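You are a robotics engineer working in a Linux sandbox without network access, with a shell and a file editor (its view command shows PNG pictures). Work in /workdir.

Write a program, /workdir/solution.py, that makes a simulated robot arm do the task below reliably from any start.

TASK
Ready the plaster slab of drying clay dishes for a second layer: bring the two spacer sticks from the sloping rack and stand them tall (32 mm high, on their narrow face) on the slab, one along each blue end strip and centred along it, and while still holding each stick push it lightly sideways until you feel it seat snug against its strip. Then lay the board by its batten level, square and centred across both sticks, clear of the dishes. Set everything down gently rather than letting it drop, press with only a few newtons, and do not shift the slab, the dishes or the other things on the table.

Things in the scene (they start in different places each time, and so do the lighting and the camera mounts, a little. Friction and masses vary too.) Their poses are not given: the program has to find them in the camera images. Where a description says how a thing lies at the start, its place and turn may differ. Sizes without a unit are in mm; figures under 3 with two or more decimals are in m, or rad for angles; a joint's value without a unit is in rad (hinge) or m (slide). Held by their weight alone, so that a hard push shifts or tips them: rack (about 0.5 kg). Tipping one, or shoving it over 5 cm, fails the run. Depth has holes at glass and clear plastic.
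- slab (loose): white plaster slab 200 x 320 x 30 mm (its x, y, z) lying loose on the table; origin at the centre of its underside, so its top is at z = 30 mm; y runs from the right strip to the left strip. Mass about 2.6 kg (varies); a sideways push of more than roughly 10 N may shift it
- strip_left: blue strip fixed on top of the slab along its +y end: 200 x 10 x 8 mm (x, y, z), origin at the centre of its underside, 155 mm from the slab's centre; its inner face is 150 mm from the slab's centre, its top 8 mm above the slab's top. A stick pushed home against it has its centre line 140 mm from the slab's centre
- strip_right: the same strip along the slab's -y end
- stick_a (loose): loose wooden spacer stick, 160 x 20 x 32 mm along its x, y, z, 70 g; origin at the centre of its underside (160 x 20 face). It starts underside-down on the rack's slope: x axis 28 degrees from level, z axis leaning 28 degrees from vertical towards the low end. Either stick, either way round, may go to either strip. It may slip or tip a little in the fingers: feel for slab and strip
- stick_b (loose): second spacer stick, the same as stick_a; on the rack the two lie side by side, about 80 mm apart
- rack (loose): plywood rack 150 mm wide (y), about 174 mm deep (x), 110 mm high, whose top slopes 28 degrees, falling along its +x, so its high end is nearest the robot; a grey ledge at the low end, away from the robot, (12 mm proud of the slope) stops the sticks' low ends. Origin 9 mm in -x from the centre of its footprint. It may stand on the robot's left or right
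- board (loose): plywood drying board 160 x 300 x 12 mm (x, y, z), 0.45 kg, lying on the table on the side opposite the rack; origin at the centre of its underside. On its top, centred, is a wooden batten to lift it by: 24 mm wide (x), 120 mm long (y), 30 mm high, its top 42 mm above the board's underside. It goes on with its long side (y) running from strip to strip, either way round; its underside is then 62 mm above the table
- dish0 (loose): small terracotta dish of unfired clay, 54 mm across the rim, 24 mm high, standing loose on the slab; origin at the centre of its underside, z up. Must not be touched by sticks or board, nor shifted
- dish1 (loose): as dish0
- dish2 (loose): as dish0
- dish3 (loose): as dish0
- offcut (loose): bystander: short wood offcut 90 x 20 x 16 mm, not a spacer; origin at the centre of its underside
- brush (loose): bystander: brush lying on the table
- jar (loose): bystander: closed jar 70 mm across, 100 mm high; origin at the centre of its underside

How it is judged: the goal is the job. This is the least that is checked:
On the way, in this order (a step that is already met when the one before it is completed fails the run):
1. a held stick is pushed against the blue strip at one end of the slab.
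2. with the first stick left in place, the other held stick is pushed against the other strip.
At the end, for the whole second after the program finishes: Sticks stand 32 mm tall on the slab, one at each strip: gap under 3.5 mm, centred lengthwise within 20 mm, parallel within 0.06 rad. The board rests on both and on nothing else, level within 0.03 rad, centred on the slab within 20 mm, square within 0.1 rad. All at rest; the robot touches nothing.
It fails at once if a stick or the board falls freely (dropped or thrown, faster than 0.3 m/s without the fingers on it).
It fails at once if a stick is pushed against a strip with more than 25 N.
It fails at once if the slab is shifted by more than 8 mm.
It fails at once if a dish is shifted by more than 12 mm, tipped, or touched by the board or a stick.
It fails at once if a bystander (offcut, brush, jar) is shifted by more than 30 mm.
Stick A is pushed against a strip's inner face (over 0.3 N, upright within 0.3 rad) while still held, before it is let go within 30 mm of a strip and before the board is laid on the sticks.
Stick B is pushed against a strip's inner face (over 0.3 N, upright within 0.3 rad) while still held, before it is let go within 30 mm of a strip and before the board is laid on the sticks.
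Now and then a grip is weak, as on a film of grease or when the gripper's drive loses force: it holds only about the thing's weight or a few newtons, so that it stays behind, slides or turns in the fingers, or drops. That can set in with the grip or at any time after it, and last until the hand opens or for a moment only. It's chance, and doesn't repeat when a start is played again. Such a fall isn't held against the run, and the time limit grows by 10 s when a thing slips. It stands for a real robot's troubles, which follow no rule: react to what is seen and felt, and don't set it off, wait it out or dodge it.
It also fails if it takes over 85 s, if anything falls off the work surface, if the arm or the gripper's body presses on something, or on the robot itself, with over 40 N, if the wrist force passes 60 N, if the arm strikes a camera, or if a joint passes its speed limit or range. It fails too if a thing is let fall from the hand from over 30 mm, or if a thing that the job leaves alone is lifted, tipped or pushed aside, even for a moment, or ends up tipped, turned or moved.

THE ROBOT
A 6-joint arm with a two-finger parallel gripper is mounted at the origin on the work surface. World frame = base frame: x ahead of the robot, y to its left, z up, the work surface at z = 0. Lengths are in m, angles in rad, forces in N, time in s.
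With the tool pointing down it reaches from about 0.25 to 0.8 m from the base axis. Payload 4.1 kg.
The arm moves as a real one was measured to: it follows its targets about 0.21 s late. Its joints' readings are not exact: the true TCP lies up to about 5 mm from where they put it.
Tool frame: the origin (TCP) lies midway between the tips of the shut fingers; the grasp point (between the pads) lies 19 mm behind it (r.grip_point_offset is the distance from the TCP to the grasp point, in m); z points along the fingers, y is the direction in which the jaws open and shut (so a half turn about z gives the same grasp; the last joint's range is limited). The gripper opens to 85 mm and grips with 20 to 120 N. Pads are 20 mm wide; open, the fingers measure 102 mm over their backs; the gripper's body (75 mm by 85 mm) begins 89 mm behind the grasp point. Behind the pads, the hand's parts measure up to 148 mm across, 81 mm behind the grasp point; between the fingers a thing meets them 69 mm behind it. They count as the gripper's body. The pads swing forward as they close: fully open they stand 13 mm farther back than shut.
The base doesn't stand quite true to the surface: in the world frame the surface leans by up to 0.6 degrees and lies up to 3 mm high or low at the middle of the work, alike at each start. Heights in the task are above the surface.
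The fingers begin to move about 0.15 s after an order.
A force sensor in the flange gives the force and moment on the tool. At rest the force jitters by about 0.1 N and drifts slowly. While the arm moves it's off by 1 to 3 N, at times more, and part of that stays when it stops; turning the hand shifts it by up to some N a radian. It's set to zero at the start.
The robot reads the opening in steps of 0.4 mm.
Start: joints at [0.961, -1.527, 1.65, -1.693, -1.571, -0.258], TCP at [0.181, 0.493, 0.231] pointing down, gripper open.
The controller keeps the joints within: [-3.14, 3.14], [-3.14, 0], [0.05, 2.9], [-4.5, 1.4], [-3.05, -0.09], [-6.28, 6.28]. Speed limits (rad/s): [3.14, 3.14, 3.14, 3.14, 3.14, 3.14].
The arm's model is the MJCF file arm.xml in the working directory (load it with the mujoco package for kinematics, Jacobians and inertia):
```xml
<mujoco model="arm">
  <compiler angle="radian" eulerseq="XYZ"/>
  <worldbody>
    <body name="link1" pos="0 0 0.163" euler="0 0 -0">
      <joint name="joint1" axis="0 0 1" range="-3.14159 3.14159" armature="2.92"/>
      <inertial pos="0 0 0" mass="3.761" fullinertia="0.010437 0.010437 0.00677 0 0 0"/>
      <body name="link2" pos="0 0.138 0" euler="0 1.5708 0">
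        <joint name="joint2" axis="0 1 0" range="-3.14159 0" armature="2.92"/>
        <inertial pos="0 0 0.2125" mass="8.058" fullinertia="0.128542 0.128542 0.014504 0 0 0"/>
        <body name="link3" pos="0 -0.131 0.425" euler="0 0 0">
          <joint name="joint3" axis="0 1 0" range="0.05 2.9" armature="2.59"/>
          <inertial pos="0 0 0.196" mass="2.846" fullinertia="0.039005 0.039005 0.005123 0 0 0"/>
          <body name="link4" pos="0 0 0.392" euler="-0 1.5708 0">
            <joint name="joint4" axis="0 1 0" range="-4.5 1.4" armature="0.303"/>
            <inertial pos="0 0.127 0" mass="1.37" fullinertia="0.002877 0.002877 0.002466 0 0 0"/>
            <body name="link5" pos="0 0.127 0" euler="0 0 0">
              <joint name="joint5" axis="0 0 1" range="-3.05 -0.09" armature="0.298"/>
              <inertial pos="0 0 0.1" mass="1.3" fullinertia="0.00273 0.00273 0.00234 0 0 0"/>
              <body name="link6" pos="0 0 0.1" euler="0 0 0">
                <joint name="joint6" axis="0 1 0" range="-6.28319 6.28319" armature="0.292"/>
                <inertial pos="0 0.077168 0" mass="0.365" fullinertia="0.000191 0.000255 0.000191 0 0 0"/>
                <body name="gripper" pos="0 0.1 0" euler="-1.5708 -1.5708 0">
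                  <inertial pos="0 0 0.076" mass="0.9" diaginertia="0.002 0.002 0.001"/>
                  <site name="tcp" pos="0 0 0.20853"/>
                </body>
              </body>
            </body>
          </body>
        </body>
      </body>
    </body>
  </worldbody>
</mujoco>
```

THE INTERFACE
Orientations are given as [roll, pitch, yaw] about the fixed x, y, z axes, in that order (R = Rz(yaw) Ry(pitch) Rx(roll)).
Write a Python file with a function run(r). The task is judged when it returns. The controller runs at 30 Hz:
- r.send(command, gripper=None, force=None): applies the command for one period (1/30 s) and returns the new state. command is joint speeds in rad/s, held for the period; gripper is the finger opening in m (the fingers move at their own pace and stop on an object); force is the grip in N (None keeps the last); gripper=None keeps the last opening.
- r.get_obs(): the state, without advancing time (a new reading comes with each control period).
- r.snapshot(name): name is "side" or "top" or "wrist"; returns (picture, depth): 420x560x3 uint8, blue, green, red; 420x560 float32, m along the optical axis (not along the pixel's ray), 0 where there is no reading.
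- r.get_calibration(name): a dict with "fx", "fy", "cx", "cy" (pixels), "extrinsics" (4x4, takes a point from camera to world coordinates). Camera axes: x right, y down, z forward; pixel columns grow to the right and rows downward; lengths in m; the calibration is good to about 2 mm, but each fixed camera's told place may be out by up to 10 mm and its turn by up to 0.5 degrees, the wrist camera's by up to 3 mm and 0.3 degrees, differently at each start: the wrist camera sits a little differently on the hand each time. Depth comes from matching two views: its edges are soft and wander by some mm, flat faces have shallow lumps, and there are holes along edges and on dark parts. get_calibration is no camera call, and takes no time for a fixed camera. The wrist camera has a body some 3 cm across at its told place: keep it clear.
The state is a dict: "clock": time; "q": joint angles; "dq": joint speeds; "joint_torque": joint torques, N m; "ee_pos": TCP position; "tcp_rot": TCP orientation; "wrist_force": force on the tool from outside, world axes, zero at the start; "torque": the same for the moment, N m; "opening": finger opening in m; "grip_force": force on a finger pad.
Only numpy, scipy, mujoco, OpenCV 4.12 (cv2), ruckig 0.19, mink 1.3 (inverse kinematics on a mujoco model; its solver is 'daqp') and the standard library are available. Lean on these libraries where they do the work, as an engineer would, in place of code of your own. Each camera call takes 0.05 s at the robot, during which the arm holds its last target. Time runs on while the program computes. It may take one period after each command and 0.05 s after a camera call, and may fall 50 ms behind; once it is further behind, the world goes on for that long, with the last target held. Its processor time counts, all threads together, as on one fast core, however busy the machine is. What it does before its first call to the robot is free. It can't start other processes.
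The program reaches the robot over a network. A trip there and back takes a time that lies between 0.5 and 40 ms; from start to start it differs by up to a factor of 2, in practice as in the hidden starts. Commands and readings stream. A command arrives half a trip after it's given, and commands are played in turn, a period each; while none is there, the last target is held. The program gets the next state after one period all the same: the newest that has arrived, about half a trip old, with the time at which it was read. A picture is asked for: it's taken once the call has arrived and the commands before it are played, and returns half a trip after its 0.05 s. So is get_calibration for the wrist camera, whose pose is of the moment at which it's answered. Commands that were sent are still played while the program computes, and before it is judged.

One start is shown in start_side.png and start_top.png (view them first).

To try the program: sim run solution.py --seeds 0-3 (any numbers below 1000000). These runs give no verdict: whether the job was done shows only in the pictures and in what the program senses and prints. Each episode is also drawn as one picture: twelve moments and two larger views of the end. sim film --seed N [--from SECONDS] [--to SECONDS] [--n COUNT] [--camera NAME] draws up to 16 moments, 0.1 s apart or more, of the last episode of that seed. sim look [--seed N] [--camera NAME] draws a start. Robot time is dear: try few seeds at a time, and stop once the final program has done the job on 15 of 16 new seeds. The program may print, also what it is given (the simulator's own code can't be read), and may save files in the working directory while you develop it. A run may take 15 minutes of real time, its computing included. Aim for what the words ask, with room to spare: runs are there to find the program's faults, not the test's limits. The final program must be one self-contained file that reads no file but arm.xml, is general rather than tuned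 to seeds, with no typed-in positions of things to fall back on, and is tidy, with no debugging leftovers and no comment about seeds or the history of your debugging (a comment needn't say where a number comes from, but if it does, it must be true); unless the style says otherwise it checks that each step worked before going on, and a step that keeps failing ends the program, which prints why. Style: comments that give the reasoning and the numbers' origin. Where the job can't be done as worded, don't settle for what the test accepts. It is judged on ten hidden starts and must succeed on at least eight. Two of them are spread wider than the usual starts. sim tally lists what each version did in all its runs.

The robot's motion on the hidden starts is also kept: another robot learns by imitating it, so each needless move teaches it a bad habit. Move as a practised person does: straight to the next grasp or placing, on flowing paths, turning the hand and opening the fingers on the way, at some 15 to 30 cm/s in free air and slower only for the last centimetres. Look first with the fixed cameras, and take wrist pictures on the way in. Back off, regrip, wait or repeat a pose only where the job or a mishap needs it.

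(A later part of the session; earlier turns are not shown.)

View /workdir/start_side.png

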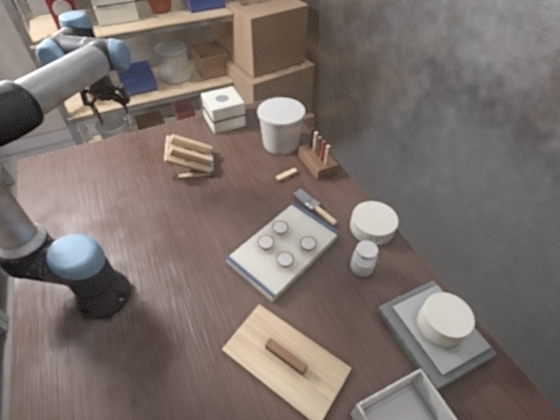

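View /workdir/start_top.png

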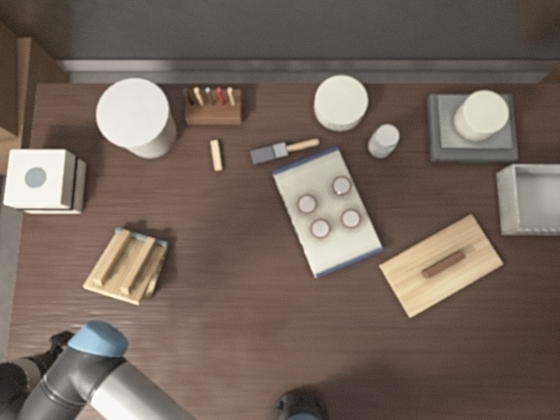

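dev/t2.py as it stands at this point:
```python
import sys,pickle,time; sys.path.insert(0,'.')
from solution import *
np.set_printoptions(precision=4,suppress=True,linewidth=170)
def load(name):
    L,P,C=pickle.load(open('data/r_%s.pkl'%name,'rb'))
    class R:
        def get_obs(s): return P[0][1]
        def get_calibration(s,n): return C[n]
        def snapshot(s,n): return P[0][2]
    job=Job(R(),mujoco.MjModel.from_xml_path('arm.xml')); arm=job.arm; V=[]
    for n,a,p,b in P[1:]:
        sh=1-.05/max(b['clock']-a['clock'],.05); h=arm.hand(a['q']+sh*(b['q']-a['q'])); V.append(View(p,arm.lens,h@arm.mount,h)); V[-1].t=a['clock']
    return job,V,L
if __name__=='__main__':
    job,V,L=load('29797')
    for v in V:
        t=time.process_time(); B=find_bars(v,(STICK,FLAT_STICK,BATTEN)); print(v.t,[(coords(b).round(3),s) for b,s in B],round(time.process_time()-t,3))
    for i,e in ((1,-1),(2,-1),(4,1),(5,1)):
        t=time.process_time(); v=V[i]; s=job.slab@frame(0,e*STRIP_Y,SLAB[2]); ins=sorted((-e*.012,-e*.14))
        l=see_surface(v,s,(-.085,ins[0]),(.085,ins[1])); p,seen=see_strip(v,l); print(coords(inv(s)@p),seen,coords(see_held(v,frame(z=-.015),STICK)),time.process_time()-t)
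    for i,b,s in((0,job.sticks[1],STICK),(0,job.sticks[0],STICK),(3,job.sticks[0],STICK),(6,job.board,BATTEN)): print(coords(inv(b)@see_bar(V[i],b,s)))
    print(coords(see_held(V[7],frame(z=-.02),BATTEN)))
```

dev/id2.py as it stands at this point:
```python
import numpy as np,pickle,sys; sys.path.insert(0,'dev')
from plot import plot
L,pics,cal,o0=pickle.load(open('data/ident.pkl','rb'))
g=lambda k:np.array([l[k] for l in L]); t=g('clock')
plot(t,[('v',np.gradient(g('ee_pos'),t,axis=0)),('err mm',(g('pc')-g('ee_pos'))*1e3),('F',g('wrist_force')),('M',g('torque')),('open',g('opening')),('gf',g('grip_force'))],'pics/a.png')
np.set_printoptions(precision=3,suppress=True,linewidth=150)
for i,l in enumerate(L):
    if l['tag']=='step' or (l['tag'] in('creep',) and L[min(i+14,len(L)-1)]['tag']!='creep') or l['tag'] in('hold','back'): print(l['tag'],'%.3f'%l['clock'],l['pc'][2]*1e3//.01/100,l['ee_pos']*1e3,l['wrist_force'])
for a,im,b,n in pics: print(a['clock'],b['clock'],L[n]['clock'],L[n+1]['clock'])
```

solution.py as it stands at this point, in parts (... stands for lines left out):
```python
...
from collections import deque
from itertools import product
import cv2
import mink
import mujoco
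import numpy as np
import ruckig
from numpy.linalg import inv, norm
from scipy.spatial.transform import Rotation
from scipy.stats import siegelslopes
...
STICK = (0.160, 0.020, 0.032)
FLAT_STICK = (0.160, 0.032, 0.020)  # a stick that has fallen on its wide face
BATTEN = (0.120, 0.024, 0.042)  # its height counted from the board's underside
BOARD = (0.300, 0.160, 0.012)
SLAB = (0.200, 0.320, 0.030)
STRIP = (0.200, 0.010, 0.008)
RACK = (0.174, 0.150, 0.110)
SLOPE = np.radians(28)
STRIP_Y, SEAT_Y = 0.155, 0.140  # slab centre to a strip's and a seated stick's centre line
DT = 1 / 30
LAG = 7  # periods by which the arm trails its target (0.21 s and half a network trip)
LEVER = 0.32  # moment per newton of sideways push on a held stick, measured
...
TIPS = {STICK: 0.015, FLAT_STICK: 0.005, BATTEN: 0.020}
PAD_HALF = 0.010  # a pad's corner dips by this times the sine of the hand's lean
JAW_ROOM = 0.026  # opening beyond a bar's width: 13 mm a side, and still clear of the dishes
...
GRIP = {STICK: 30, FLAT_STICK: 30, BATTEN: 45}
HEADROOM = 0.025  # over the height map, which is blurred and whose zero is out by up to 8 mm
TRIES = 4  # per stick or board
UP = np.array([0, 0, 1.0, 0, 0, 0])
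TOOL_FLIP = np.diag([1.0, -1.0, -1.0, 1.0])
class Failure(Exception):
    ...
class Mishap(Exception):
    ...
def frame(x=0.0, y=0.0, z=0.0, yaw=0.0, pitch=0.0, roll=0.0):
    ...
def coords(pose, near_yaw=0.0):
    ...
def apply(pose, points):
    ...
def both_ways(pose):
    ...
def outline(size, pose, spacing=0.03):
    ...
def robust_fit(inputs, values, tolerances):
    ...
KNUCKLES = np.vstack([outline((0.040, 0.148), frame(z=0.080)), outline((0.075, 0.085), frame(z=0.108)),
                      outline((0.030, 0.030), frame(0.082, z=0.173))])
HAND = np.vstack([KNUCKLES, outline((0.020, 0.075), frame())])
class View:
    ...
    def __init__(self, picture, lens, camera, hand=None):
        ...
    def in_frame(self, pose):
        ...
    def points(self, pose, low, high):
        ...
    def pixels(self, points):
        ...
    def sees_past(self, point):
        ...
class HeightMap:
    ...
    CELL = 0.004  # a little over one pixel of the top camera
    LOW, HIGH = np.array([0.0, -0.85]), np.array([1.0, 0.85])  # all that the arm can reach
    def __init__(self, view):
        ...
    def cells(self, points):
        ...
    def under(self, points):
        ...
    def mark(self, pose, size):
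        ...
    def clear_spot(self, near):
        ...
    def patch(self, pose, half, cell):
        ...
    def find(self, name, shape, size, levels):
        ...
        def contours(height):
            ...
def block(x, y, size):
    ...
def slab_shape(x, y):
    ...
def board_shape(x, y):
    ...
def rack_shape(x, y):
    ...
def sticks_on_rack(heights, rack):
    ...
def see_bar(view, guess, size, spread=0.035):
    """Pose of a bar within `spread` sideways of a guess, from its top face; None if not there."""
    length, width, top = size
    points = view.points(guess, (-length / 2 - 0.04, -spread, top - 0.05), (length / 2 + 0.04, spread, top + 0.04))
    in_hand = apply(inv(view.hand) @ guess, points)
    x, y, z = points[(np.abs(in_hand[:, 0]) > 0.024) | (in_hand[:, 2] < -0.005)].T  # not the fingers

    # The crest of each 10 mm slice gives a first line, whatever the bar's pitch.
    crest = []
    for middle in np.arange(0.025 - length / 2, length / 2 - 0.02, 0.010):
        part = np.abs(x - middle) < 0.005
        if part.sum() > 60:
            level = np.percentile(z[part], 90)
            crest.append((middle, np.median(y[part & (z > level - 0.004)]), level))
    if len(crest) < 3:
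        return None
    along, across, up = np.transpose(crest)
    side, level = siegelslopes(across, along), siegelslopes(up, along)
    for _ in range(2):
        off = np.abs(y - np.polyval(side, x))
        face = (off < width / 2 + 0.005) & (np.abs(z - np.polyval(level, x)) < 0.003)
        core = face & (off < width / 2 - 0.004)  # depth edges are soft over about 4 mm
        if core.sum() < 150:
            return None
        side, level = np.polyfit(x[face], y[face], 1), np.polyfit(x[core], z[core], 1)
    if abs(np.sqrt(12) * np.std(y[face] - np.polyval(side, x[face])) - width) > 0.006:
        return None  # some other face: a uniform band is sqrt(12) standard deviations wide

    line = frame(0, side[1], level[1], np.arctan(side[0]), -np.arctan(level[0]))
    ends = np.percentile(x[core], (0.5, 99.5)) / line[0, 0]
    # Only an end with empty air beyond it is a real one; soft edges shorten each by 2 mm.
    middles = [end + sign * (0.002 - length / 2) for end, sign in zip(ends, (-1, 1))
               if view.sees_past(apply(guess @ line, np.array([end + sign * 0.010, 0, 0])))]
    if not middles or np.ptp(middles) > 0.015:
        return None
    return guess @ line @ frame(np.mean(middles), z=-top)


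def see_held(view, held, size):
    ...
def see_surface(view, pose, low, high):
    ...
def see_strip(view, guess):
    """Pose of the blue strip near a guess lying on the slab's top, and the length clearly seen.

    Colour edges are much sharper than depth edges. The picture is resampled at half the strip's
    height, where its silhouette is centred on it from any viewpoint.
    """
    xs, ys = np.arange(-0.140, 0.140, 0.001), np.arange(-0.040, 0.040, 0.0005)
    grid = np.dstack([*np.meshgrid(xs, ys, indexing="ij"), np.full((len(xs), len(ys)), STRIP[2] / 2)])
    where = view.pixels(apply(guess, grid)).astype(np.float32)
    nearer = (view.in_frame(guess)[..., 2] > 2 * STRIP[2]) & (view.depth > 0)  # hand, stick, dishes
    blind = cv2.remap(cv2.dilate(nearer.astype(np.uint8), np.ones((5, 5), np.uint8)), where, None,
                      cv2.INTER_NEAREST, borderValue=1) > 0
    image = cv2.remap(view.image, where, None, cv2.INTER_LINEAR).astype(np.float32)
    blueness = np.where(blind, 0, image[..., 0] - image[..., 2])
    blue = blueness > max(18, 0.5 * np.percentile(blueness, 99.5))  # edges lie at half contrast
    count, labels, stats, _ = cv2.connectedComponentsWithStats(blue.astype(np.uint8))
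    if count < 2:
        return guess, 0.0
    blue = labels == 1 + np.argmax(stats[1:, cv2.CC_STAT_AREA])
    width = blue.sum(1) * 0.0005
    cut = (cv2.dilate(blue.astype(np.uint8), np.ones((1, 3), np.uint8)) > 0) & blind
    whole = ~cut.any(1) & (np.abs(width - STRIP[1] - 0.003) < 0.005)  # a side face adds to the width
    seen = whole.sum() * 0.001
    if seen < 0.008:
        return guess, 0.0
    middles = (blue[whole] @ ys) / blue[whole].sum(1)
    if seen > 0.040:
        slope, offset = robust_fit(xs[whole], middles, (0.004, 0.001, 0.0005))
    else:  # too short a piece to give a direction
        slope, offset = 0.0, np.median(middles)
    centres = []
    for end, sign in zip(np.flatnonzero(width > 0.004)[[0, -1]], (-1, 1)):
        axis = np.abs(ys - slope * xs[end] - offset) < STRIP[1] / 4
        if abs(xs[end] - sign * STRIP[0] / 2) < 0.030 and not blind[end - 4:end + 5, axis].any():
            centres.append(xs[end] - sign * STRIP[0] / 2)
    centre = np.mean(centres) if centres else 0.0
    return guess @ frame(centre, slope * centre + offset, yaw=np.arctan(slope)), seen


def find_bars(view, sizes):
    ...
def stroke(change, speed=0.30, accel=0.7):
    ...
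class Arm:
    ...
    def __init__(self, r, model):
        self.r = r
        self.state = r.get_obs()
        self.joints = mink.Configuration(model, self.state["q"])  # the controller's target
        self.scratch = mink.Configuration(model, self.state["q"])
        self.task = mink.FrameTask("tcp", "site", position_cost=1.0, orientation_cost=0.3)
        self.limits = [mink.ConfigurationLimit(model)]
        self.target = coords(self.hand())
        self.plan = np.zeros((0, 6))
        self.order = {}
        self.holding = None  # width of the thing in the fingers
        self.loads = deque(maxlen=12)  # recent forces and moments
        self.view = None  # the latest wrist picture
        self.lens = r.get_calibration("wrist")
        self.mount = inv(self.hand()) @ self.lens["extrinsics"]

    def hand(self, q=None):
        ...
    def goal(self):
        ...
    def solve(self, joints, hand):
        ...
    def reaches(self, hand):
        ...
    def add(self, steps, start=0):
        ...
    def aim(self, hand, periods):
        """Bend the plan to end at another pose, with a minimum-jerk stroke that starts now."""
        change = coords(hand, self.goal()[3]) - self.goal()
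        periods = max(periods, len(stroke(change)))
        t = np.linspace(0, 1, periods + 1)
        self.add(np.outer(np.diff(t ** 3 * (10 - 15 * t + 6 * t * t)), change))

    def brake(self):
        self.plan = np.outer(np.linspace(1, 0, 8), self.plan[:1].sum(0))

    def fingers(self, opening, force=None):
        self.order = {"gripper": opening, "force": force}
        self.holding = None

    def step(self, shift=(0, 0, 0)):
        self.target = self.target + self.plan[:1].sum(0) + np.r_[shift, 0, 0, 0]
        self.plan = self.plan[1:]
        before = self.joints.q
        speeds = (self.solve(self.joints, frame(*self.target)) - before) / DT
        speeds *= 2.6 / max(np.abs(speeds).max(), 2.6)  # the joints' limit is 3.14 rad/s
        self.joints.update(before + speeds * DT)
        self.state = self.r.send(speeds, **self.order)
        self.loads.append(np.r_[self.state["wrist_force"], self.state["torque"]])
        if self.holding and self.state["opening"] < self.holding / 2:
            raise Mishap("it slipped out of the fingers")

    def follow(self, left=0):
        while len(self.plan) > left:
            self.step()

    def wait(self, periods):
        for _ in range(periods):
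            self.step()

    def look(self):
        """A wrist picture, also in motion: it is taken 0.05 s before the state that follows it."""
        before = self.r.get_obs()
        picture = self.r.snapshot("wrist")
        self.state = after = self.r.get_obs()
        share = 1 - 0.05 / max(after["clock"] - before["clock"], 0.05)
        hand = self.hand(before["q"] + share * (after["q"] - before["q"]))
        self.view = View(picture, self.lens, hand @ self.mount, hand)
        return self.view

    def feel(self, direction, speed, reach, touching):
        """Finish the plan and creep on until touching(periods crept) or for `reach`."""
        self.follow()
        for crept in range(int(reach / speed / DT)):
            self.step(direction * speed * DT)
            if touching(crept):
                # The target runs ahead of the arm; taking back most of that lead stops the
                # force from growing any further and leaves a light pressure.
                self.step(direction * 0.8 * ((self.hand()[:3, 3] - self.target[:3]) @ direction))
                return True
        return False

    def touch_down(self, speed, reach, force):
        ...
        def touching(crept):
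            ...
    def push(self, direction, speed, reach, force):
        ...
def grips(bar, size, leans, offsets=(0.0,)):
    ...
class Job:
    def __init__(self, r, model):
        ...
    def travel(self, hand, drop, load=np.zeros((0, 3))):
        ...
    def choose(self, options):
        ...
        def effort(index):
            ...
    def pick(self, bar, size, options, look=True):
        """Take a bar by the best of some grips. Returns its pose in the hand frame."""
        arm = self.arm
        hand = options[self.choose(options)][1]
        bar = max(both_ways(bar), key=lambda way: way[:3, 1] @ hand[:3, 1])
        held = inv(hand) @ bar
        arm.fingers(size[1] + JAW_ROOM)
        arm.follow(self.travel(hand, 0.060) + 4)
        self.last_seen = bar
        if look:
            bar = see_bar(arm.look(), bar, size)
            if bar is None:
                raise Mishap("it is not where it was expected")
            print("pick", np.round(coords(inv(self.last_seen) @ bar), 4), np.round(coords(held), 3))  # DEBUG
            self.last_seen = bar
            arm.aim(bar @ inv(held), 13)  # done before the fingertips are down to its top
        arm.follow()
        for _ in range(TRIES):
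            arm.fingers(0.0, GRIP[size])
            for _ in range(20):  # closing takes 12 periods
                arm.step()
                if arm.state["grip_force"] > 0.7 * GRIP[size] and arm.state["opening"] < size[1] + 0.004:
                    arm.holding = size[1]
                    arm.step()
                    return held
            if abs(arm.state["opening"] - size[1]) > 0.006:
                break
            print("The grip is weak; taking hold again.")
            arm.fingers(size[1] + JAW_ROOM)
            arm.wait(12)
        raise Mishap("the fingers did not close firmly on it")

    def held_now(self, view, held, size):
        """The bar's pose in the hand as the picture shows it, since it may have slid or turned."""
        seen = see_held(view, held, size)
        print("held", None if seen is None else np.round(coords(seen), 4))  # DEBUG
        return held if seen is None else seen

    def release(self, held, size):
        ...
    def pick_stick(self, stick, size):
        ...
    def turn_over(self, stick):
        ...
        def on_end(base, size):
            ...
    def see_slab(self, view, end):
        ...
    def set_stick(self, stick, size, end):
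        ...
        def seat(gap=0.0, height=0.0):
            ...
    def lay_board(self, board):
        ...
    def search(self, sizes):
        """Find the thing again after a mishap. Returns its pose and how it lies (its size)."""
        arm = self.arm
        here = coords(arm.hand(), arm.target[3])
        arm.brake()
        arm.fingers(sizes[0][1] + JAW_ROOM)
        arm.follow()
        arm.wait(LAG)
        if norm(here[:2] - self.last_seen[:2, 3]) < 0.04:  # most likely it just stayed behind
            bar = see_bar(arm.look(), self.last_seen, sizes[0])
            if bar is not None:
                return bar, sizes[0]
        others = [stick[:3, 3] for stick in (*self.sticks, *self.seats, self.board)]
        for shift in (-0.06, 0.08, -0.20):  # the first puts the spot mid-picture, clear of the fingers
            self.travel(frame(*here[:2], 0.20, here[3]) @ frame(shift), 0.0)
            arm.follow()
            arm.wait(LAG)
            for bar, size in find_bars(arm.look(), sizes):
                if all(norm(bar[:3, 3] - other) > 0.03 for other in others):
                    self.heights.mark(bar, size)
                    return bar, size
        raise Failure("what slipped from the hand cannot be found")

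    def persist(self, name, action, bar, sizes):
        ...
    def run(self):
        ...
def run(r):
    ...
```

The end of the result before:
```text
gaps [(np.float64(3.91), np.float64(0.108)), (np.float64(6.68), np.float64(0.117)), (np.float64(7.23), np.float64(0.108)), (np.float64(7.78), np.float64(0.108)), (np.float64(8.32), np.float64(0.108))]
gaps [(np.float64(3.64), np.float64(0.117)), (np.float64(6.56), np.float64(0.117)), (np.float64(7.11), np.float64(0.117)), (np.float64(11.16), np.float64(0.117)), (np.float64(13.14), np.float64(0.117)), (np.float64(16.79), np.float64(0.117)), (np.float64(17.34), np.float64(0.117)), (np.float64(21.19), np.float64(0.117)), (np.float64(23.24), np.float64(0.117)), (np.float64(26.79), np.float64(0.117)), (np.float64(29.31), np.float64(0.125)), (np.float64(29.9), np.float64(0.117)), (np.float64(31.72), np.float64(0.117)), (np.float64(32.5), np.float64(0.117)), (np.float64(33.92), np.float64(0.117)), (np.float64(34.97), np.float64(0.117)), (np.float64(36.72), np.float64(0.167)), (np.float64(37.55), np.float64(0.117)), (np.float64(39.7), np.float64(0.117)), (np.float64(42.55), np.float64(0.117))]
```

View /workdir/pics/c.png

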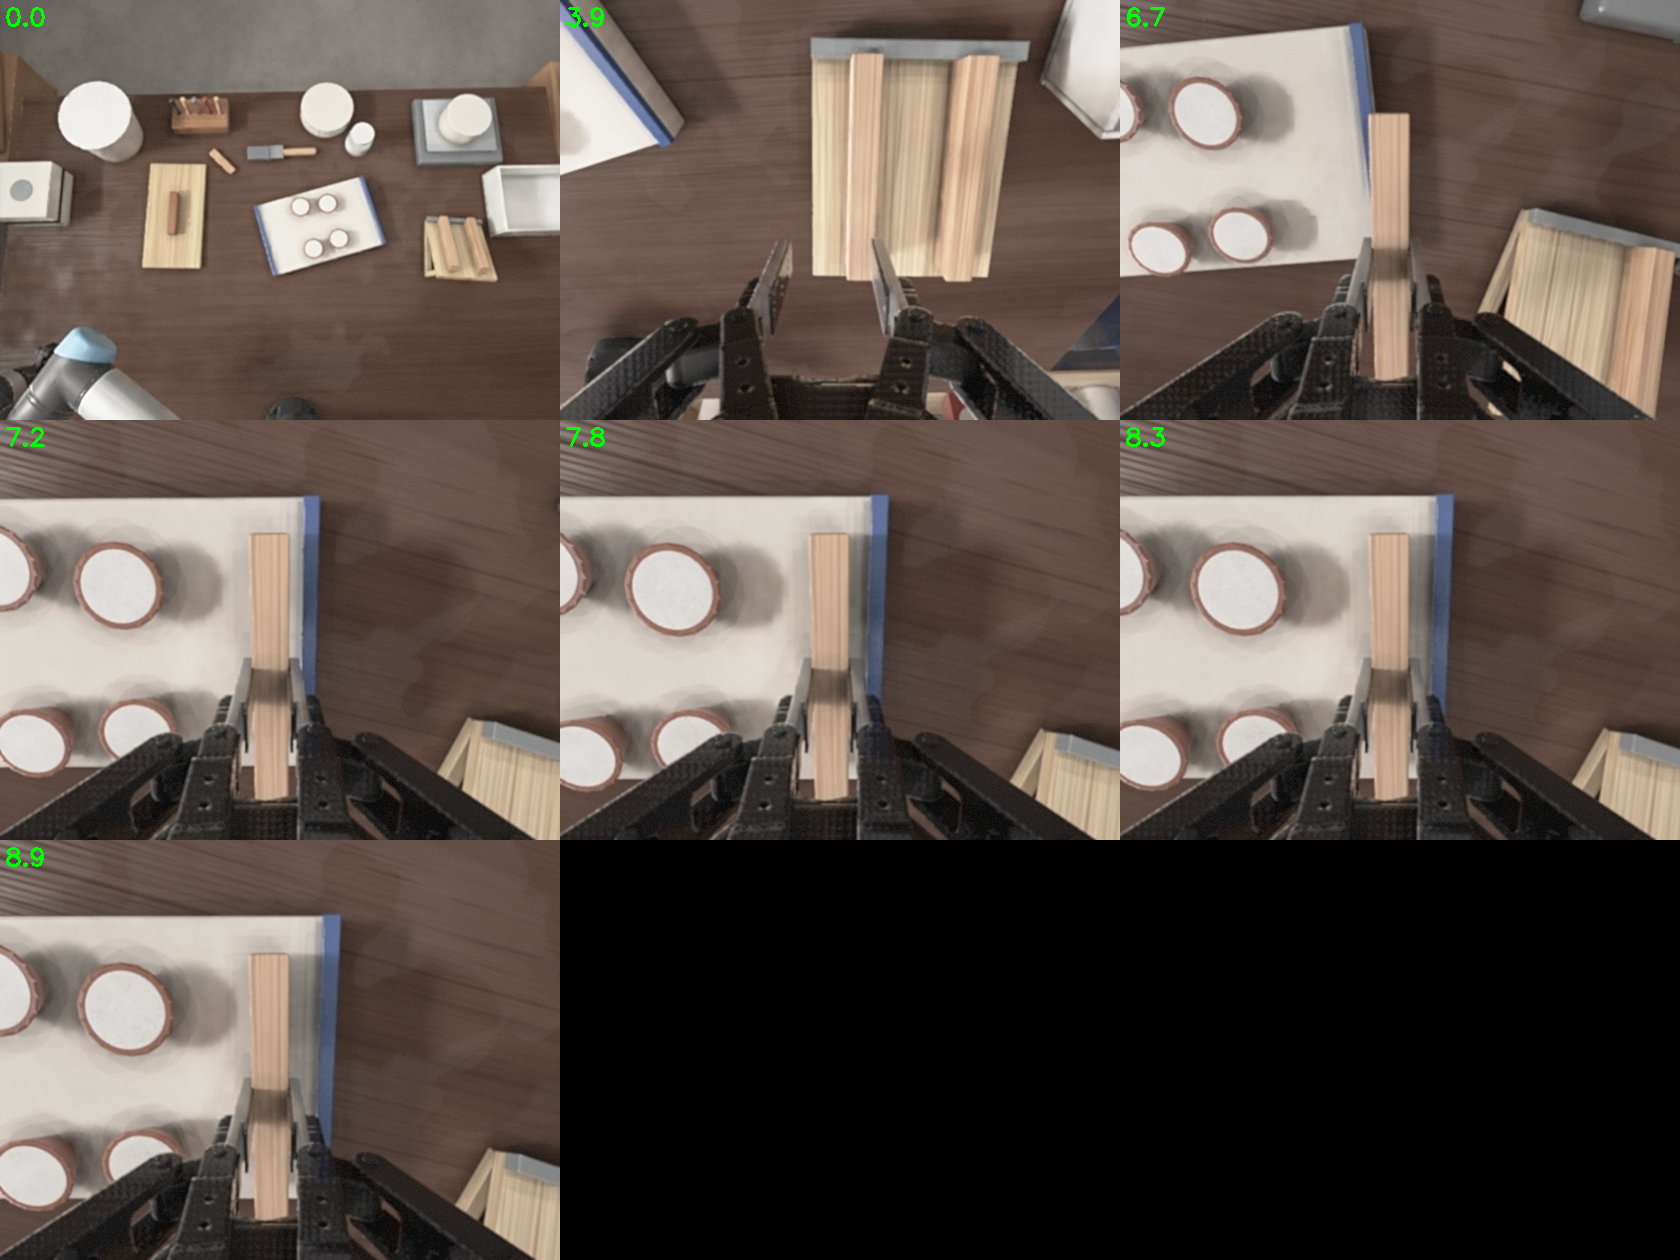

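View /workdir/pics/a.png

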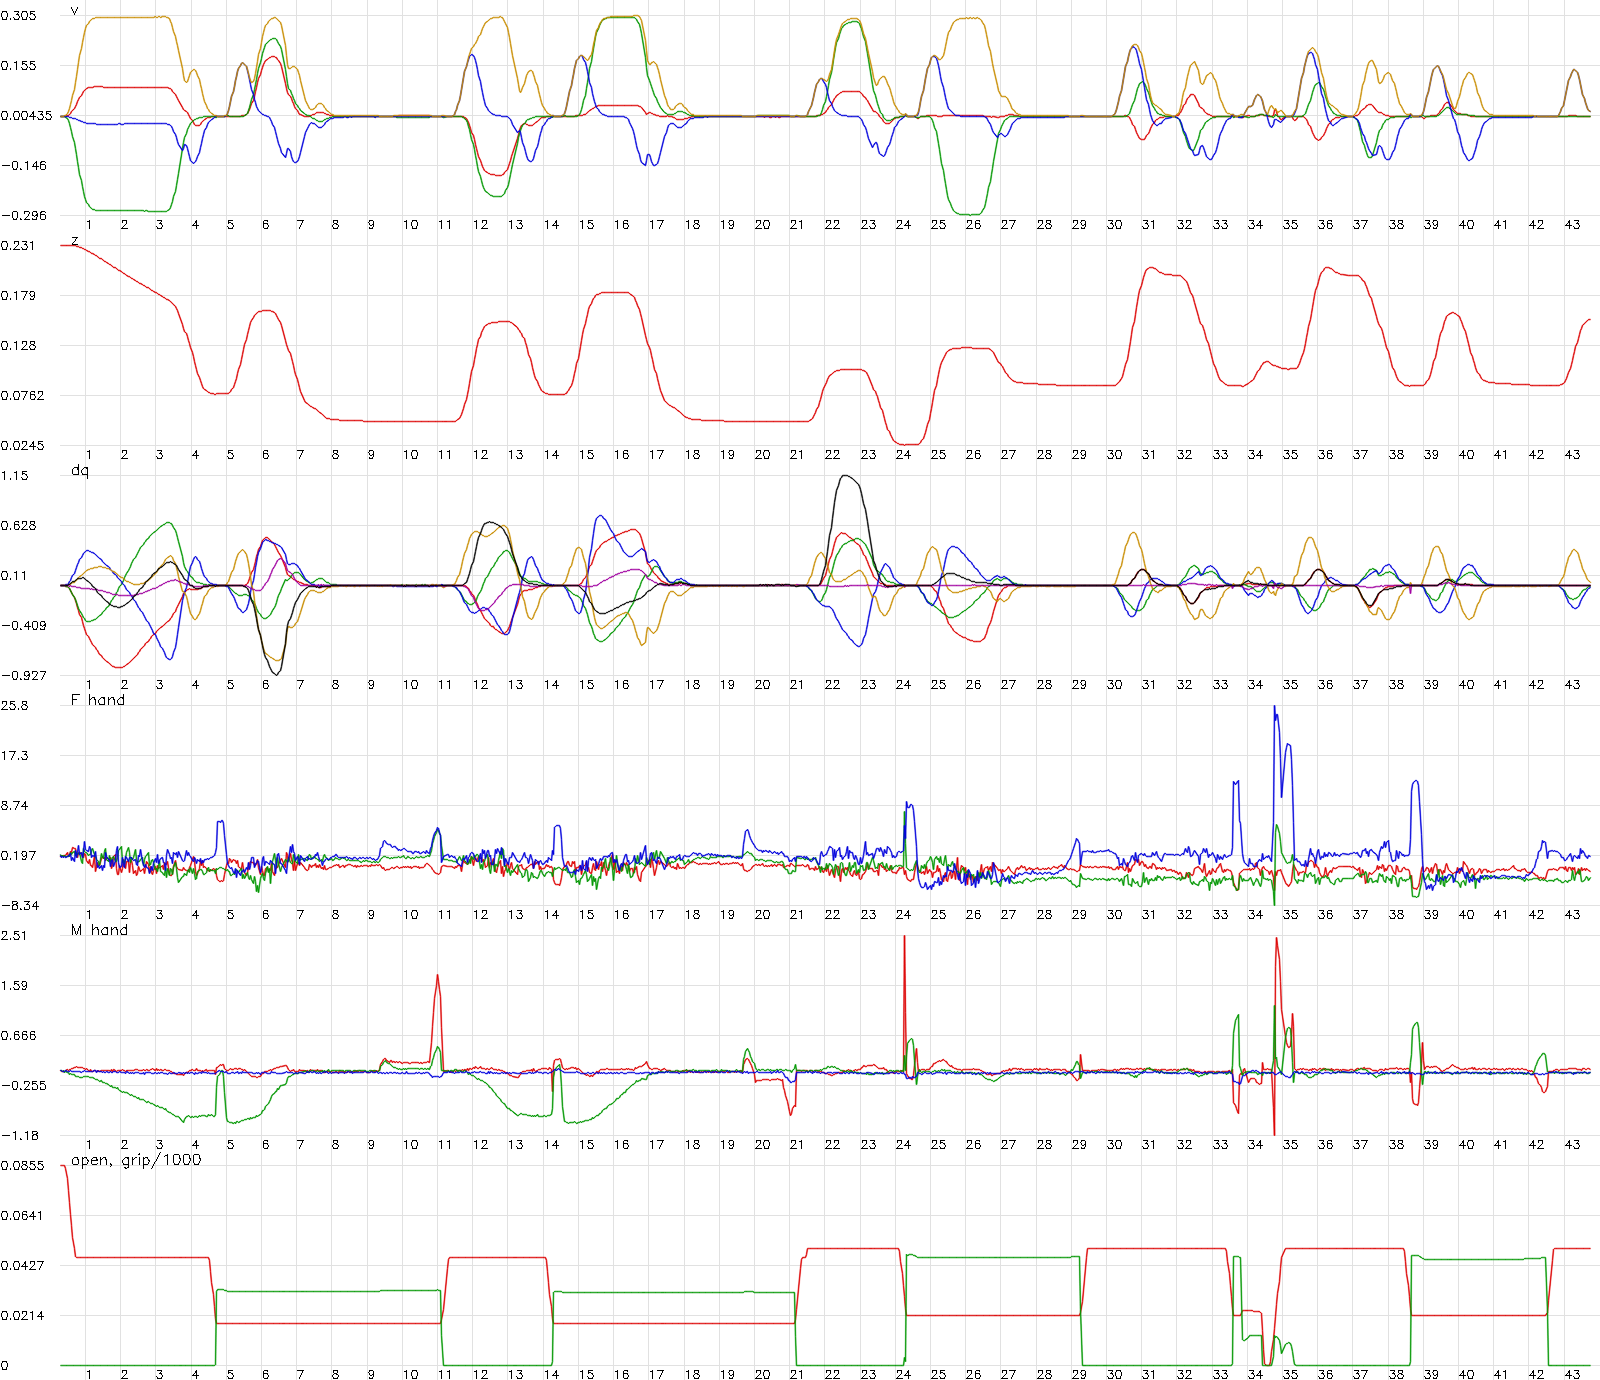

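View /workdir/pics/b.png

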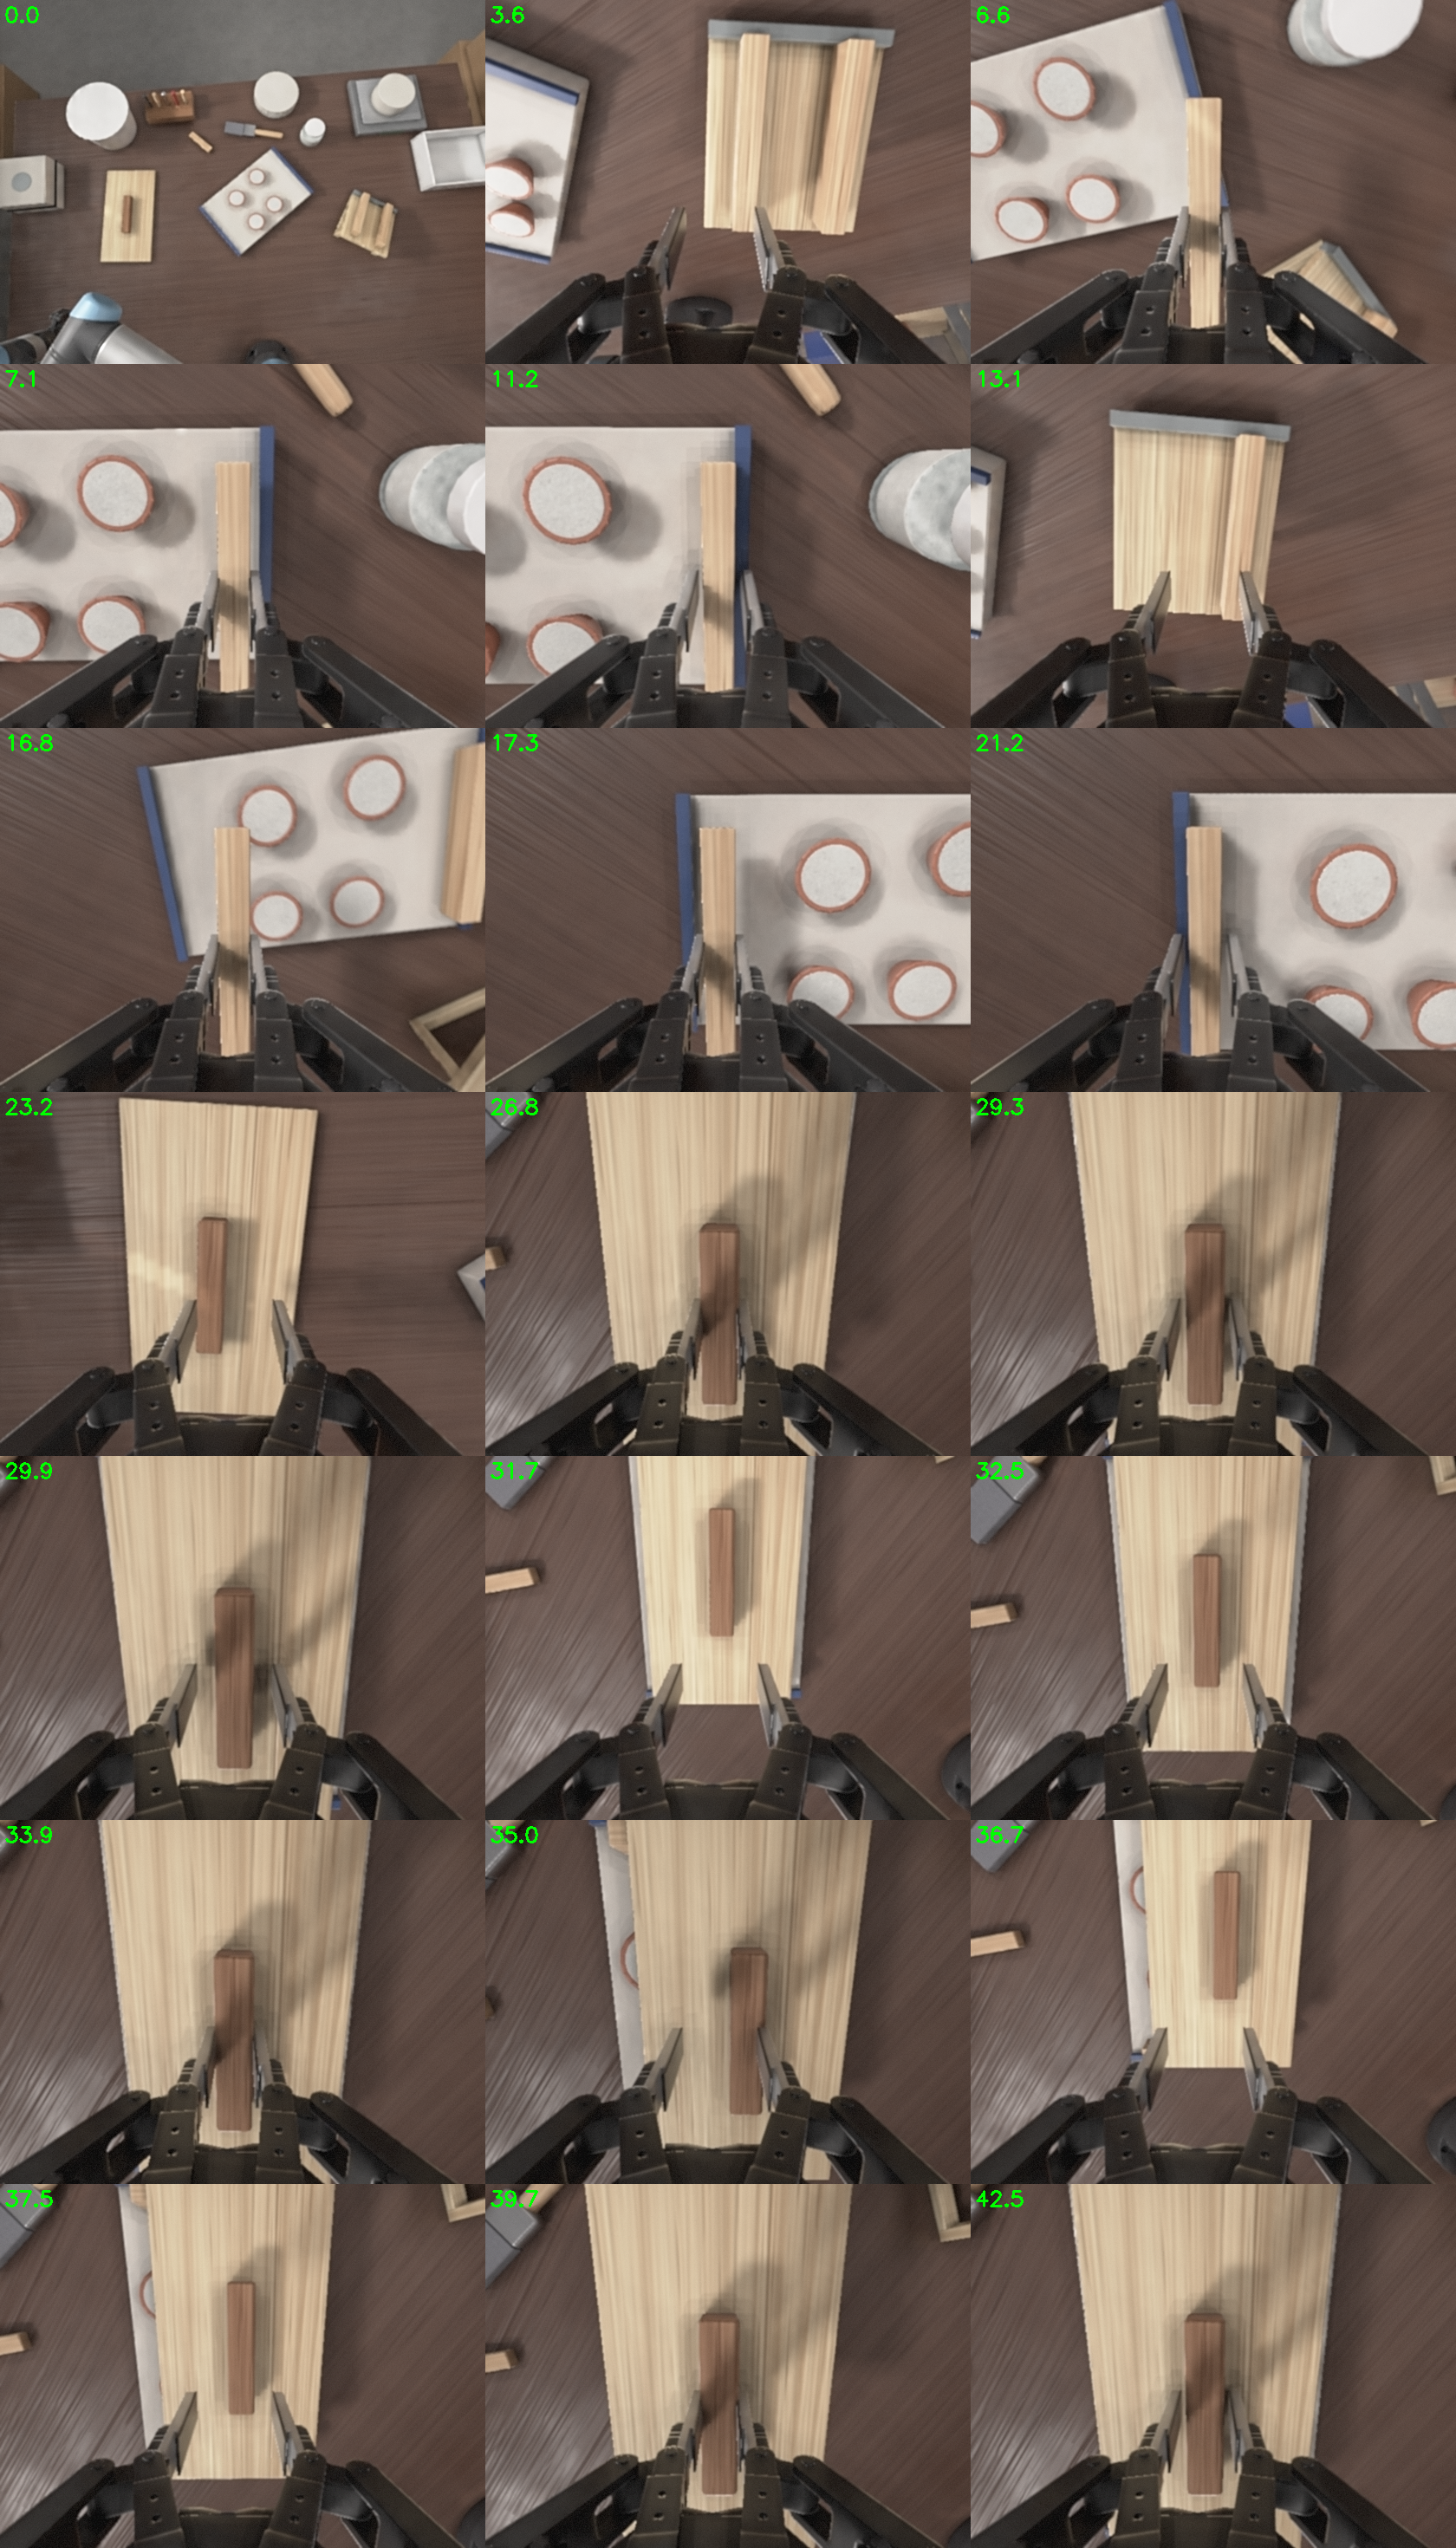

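```bash
cd /workdir; cat > dev/t3.py <<'E'
import sys; sys.path.insert(0,'dev')
from t2 import *
import solution,inspect
job,V,L=load('24875')
src=inspect.getsource(see_strip).replace("    seen = whole","    DBG.append((image,blueness,blind,blue,whole,width))\n    seen = whole")
solution.DBG=[]; exec(src,solution.__dict__)
for v in V[:5]: job.see_slab(v,-1)
rows=[]
for im,bl,blind,blue,whole,w in solution.DBG:
    g=np.clip(bl*2+60,0,255); a=np.dstack([g,g,g]); a[blind]=(0,0,120); b=im.copy(); b[blue]=(0,255,0); b[whole,:4]=255
    rows.append(np.hstack([im,a,b])); print(np.percentile(bl,99.5),w[::12]*1e3); print(bl[200,25:55].astype(int))
cv2.imwrite('pics/a.png',cv2.resize(np.hstack(rows).astype(np.uint8),None,fx=1.4,fy=2))
job,V,L=load('17233')
src=inspect.getsource(see_bar).replace("    if abs(np.sqrt(12)","    print('w',np.sqrt(12) * np.std(y[face] - np.polyval(side, x[face])),side,level,len(crest))\n    if abs(np.sqrt(12)").replace("    if not middles","    print(ends,middles)\n    if not middles")
exec(src,solution.__dict__)
for v in V:
    if 26<v.t<30 or v.t>42: print(v.t,solution.see_bar(v,v.hand@frame(0,-.002,-.021),BATTEN,.019) is None)
E
python dev/t3.py
```

View /workdir/pics/a.png

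```text
strip [-0.008   0.0004  0.0024 -0.0005 -0.0094  0.0008] 0.103
strip [ 0.002  -0.0001 -0.0016  0.0075 -0.0018  0.0028] 0.062
strip [-0.001  -0.0025  0.0015  0.      0.0038 -0.0004] 0.029
strip [ 0.      0.     -0.0001  0.      0.0003 -0.0005] 0.038
strip [ 0.      0.      0.0001  0.      0.0006 -0.0004] 0.039
62.0 [ 0.   0.   0.  11.  11.5 11.5 11.5 11.5 11.5 11.5 11.5 11.5  0.   0.   0.   0.   0.   0.   0.   0.   0.   0.   0.   0. ]
[0 0 0 0 0 0 0 0 0 0 0 0 0 0 0 0 0 0 0 0 0 0 0 0 0 0 0 0 0 0]
53.0 [0.  0.  0.  0.  0.  0.  0.  0.  0.  0.  0.  0.  0.  0.5 2.5 9.  9.  9.  9.  9.5 9.  0.  0.  0. ]
[-20 -20 -20 -20 -20 -20 -20 -20 -20 -20 -21 -20 -20 -20 -20 -19 -20 -19 -19 -19 -19 -19 -18 -19 -18 -19 -18 -18 -18 -17]
54.0 [0.  0.  0.  0.  0.  0.  0.  0.  0.  0.  5.5 7.  6.5 6.5 6.  6.5 6.5 7.5 9.  9.5 0.  0.  0.  0. ]
[-22 -21 -21 -21 -22 -22 -22 -21 -21 -21 -21 -22 -21 -21 -22 -21 -21 -21 -22 -22 -21 -21 -21 -21 -21 -21 -21 -20 -20 -20]
55.0 [0.  0.  0.  0.  0.  0.  0.  0.  0.  0.  7.5 7.  6.5 7.  7.  7.5 7.5 8.5 8.5 9.5 8.  0.  0.  0. ]
[-25 -24 -24 -24 -24 -24 -23 -23 -23 -23 -23 -23 -23 -23 -22 -22 -22 -23 -22 -22 -22 -22 -22 -22 -22 -22 -22 -22 -21 -20]
55.0 [0.  0.  0.  0.  0.  0.  0.  0.  0.  0.  7.5 7.5 7.5 7.5 7.  7.  8.  8.5 9.  9.5 8.  0.  0.  0. ]
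[-24 -24 -23 -24 -23 -24 -23 -23 -23 -23 -23 -22 -22 -22 -22 -22 -22 -22 -22 -21 -21 -21 -22 -21 -21 -22 -22 -22 -22 -21]
w 0.02131423901395951 [-0.0099  0.    ] [-0.0018  0.042 ] 6
[-0.0588  0.0581] [np.float64(-0.0008058426810482813), np.float64(6.318223694173203e-05)]
26.7917 False
29.3083 True
29.9 True
w 0.021160829111461204 [-0.006  0.   ] [0.002  0.0417] 6
[-0.0578  0.0593] [np.float64(0.0002141305020331996), np.float64(0.0013013497031039087)]
42.55 False
```

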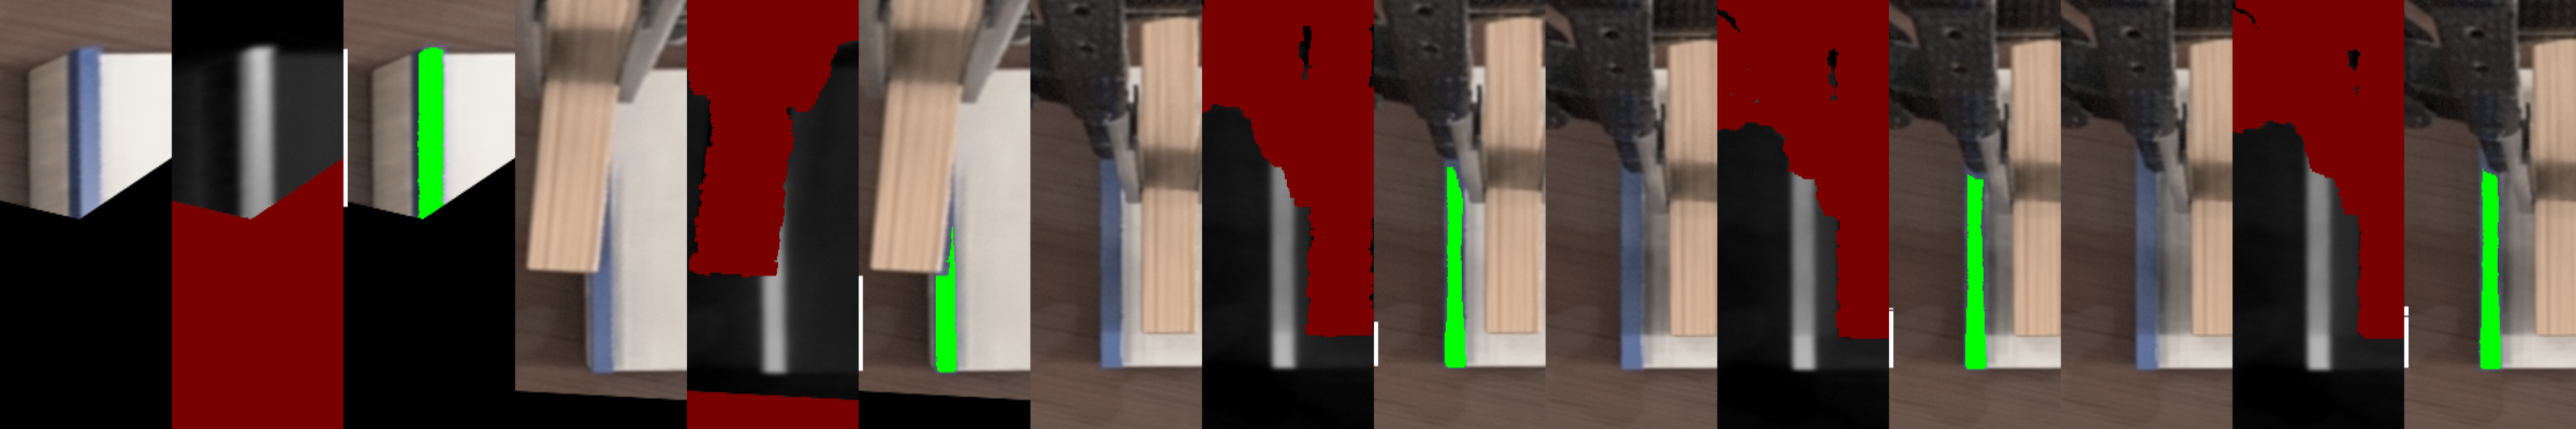

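```bash
cd /workdir; cat > dev/ed.py <<'E'
class Ed:
    def __init__(s): s.s=open('/workdir/solution.py').read()
    def rep(s,a,b):
        assert s.s.count(a)==1,(s.s.count(a),a)
        s.s=s.s.replace(a,b)
    def between(s,a,b,new):
        assert s.s.count(a)==1,a
        i=s.s.index(a); j=s.s.index(b,i); s.s=s.s[:i]+new+s.s[j:]
    def save(s): open('/workdir/solution.py','w').write(s.s)
E
python - <<'E'
import sys; sys.path.insert(0,'dev')
from ed import Ed
e=Ed()
e.between("    x, y, z = points[(np.abs(in_hand","            level = np.percentile",'''    fingers = (np.abs(in_hand[:, 0]) < 0.024) & (in_hand[:, 2] > -0.005)
    x, y, z = points.T

    # The crest of each 10 mm slice gives a first line, whatever the bar's pitch.
    crest = []
    for middle in np.arange(0.015 - length / 2, length / 2 - 0.01, 0.010):
        part = np.abs(x - middle) < 0.005
        if part.sum() > 60 and not fingers[part].any():
''')
e.rep("face = (off < width / 2 + 0.005) & (np.abs(z - np.polyval(level, x)) < 0.003)","face = (off < width / 2 + 0.005) & (np.abs(z - np.polyval(level, x)) < 0.003) & ~fingers")
e.between("    blueness = np.where(","    count, labels, stats, _ = cv2.connectedComponentsWithStats(blue",'''    blueness = np.where(blind, -255, image[..., 0] - image[..., 2])
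    if blind.all():
        return guess, 0.0
    # Edges lie at half contrast, taken across each row since the hand's shadow dims the blue.
    ground, peak = np.median(blueness[~blind]), blueness.max(1, keepdims=True)
    blue = (blueness > (ground + peak) / 2) & (peak > max(ground + 25, 10))
''')
# slips
e.rep("        self.holding = None  # width of the thing in the fingers\n","        self.grasp = None  # state and target at the moment the fingers took hold\n")
e.between("    def brake(self):","    def step(self",'''    def fingers(self, opening, force=None):
        self.order = {"gripper": opening, "force": force}
        self.grasp = None

    def close(self, width, force):
        """Close on something `width` wide. Returns whether the grip is firm."""
        self.fingers(0.0, force)
        for _ in range(20):  # closing takes about 10 periods
            self.step()
            if self.state["grip_force"] > 0.7 * force and abs(self.state["opening"] - width) < 0.006:
                self.step()
                self.grasp = self.state, self.target
                return True
        return False

    def watch_grip(self):
        """Break off the plan if the thing is lost, or if the grip gives before it has left its place."""
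        state, target = self.grasp
        if self.state["opening"] < state["opening"] - 0.004:
            # Brake, and rise rather than run on down: it may be lying right under the fingers.
            rate = self.plan[:1].sum(0)
            self.plan = np.outer(np.linspace(1, 0, 8), rate * (1 - UP))
            self.add(UP[None] * max(self.state["ee_pos"][2] - self.target[2], 0) / 2 * [[1], [1]])
            self.add(stroke(UP * 0.02))
            self.grasp = None
            self.follow()
            raise Mishap("it slipped out of the fingers")
        if self.state["grip_force"] < state["grip_force"] / 2 and norm(self.state["ee_pos"] - state["ee_pos"]) < 0.002:
            self.plan = np.tile((target - self.target) / 2, (2, 1))
            self.grasp = None
            self.wait(LAG)
            raise Mishap("the grip went weak")

''')
e.rep('''        if self.holding and self.state["opening"] < self.holding / 2:
            raise Mishap("it slipped out of the fingers")
''','''        if self.grasp:
            self.watch_grip()
''')
e.between("        arm.follow(self.travel(hand, 0.060) + 4)","        self.last_seen = bar\n        if look",'''        if norm((arm.hand() - hand)[:3, 3]) > 0.008:  # else the fingers are still astride it
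            arm.follow(self.travel(hand, 0.060) + 4)
''')
e.between("        for _ in range(TRIES):\n            arm.fingers(0.0","    def held_now",'''        if not arm.close(size[1], GRIP[size]):
            raise Mishap("the fingers did not close firmly on it")
        return held

''')
e.between("        arm.brake()\n","            bar = see_bar(arm.look(), self.last_seen, sizes[0])",'''        arm.fingers(sizes[0][1] + JAW_ROOM)
        arm.follow()
        arm.wait(10)
        if norm(here[:2] - self.last_seen[:2, 3]) < 0.10:  # most likely it just stayed behind
''')
e.between('''        """Finish the plan and creep on''',"                # The target runs ahead",'''        """Finish the plan and creep on for up to `reach`, until touching(periods crept)."""
        for crept in range(-len(self.plan), int(reach / speed / DT)):
            self.step(direction * speed * DT * (crept >= 0))
            if touching(crept):
                self.plan = self.plan[:0]
''')
e.save()
E
cat > dev/t4.py <<'E'
import sys; sys.path.insert(0,'dev')
from t2 import *
job,V,L=load('24875')
for v in V: job.see_slab(v,-1)
for n in ('17233','29797'):
  job,V,L=load(n)
  for v in V:
    if v.t>25:
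      b=see_held(v,frame(0,-.002,-.021),BATTEN); print(v.t,None if b is None else coords(b))
E
python dev/t4.py
```

```text
strip [-0.01    0.0001  0.0024 -0.0018 -0.0094  0.0008] 0.103
strip [ 0.005  -0.0001 -0.0015  0.0134 -0.0019  0.0022] 0.064
strip [-0.001  -0.0023  0.0014 -0.0015  0.0039  0.0011] 0.107
strip [ 0.      0.0002 -0.0001 -0.0012 -0.0004 -0.0014] 0.12
strip [-0.     -0.0002  0.     -0.0018  0.0007  0.0001] 0.126
strip [ 0.     -0.0001  0.      0.002   0.0004 -0.0003] 0.128
26.7917 [-0.0004 -0.002  -0.021   0.      0.0018  0.    ]
29.3083 [-0.0001 -0.0022 -0.021   0.     -0.0012  0.    ]
29.9 [-0.     -0.0021 -0.021   0.     -0.0001  0.    ]
31.7167 None
32.5 None
33.9167 [ 0.001  -0.002  -0.0214  0.     -0.0011  0.    ]
34.9667 None
36.7167 None
37.55 None
39.7 [ 0.0007 -0.0019 -0.0213  0.      0.0001  0.    ]
42.55 [ 0.0009 -0.002  -0.0213  0.     -0.0019  0.    ]
25.3583 [-0.     -0.0015 -0.0211  0.     -0.001   0.    ]
27.8 [ 0.     -0.0017 -0.021   0.     -0.0008  0.    ]
28.375 [-0.     -0.0018 -0.0211  0.     -0.0011  0.    ]
30.1833 None
30.9583 None
32.3333 [ 0.0008 -0.0016 -0.0211  0.      0.001   0.    ]
35.075 [ 0.0005 -0.002  -0.0216  0.      0.0005  0.    ]
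35.65 [ 0.0007 -0.0021 -0.0216  0.      0.0009  0.    ]
37.4583 None
38.2333 None
39.575 [ 0.0014 -0.0016 -0.0211  0.      0.0009  0.    ]
41.2167 [ 0.0003 -0.0014 -0.0247  0.     -0.      0.    ]
41.7917 [ 0.0005 -0.0013 -0.0249  0.      0.0011  0.    ]
43.5667 None
44.3417 None
45.7167 [ 0.0011 -0.0016 -0.0211  0.     -0.0007  0.    ]
48.3917 [ 0.0009 -0.002  -0.0218  0.     -0.0006  0.    ]
```

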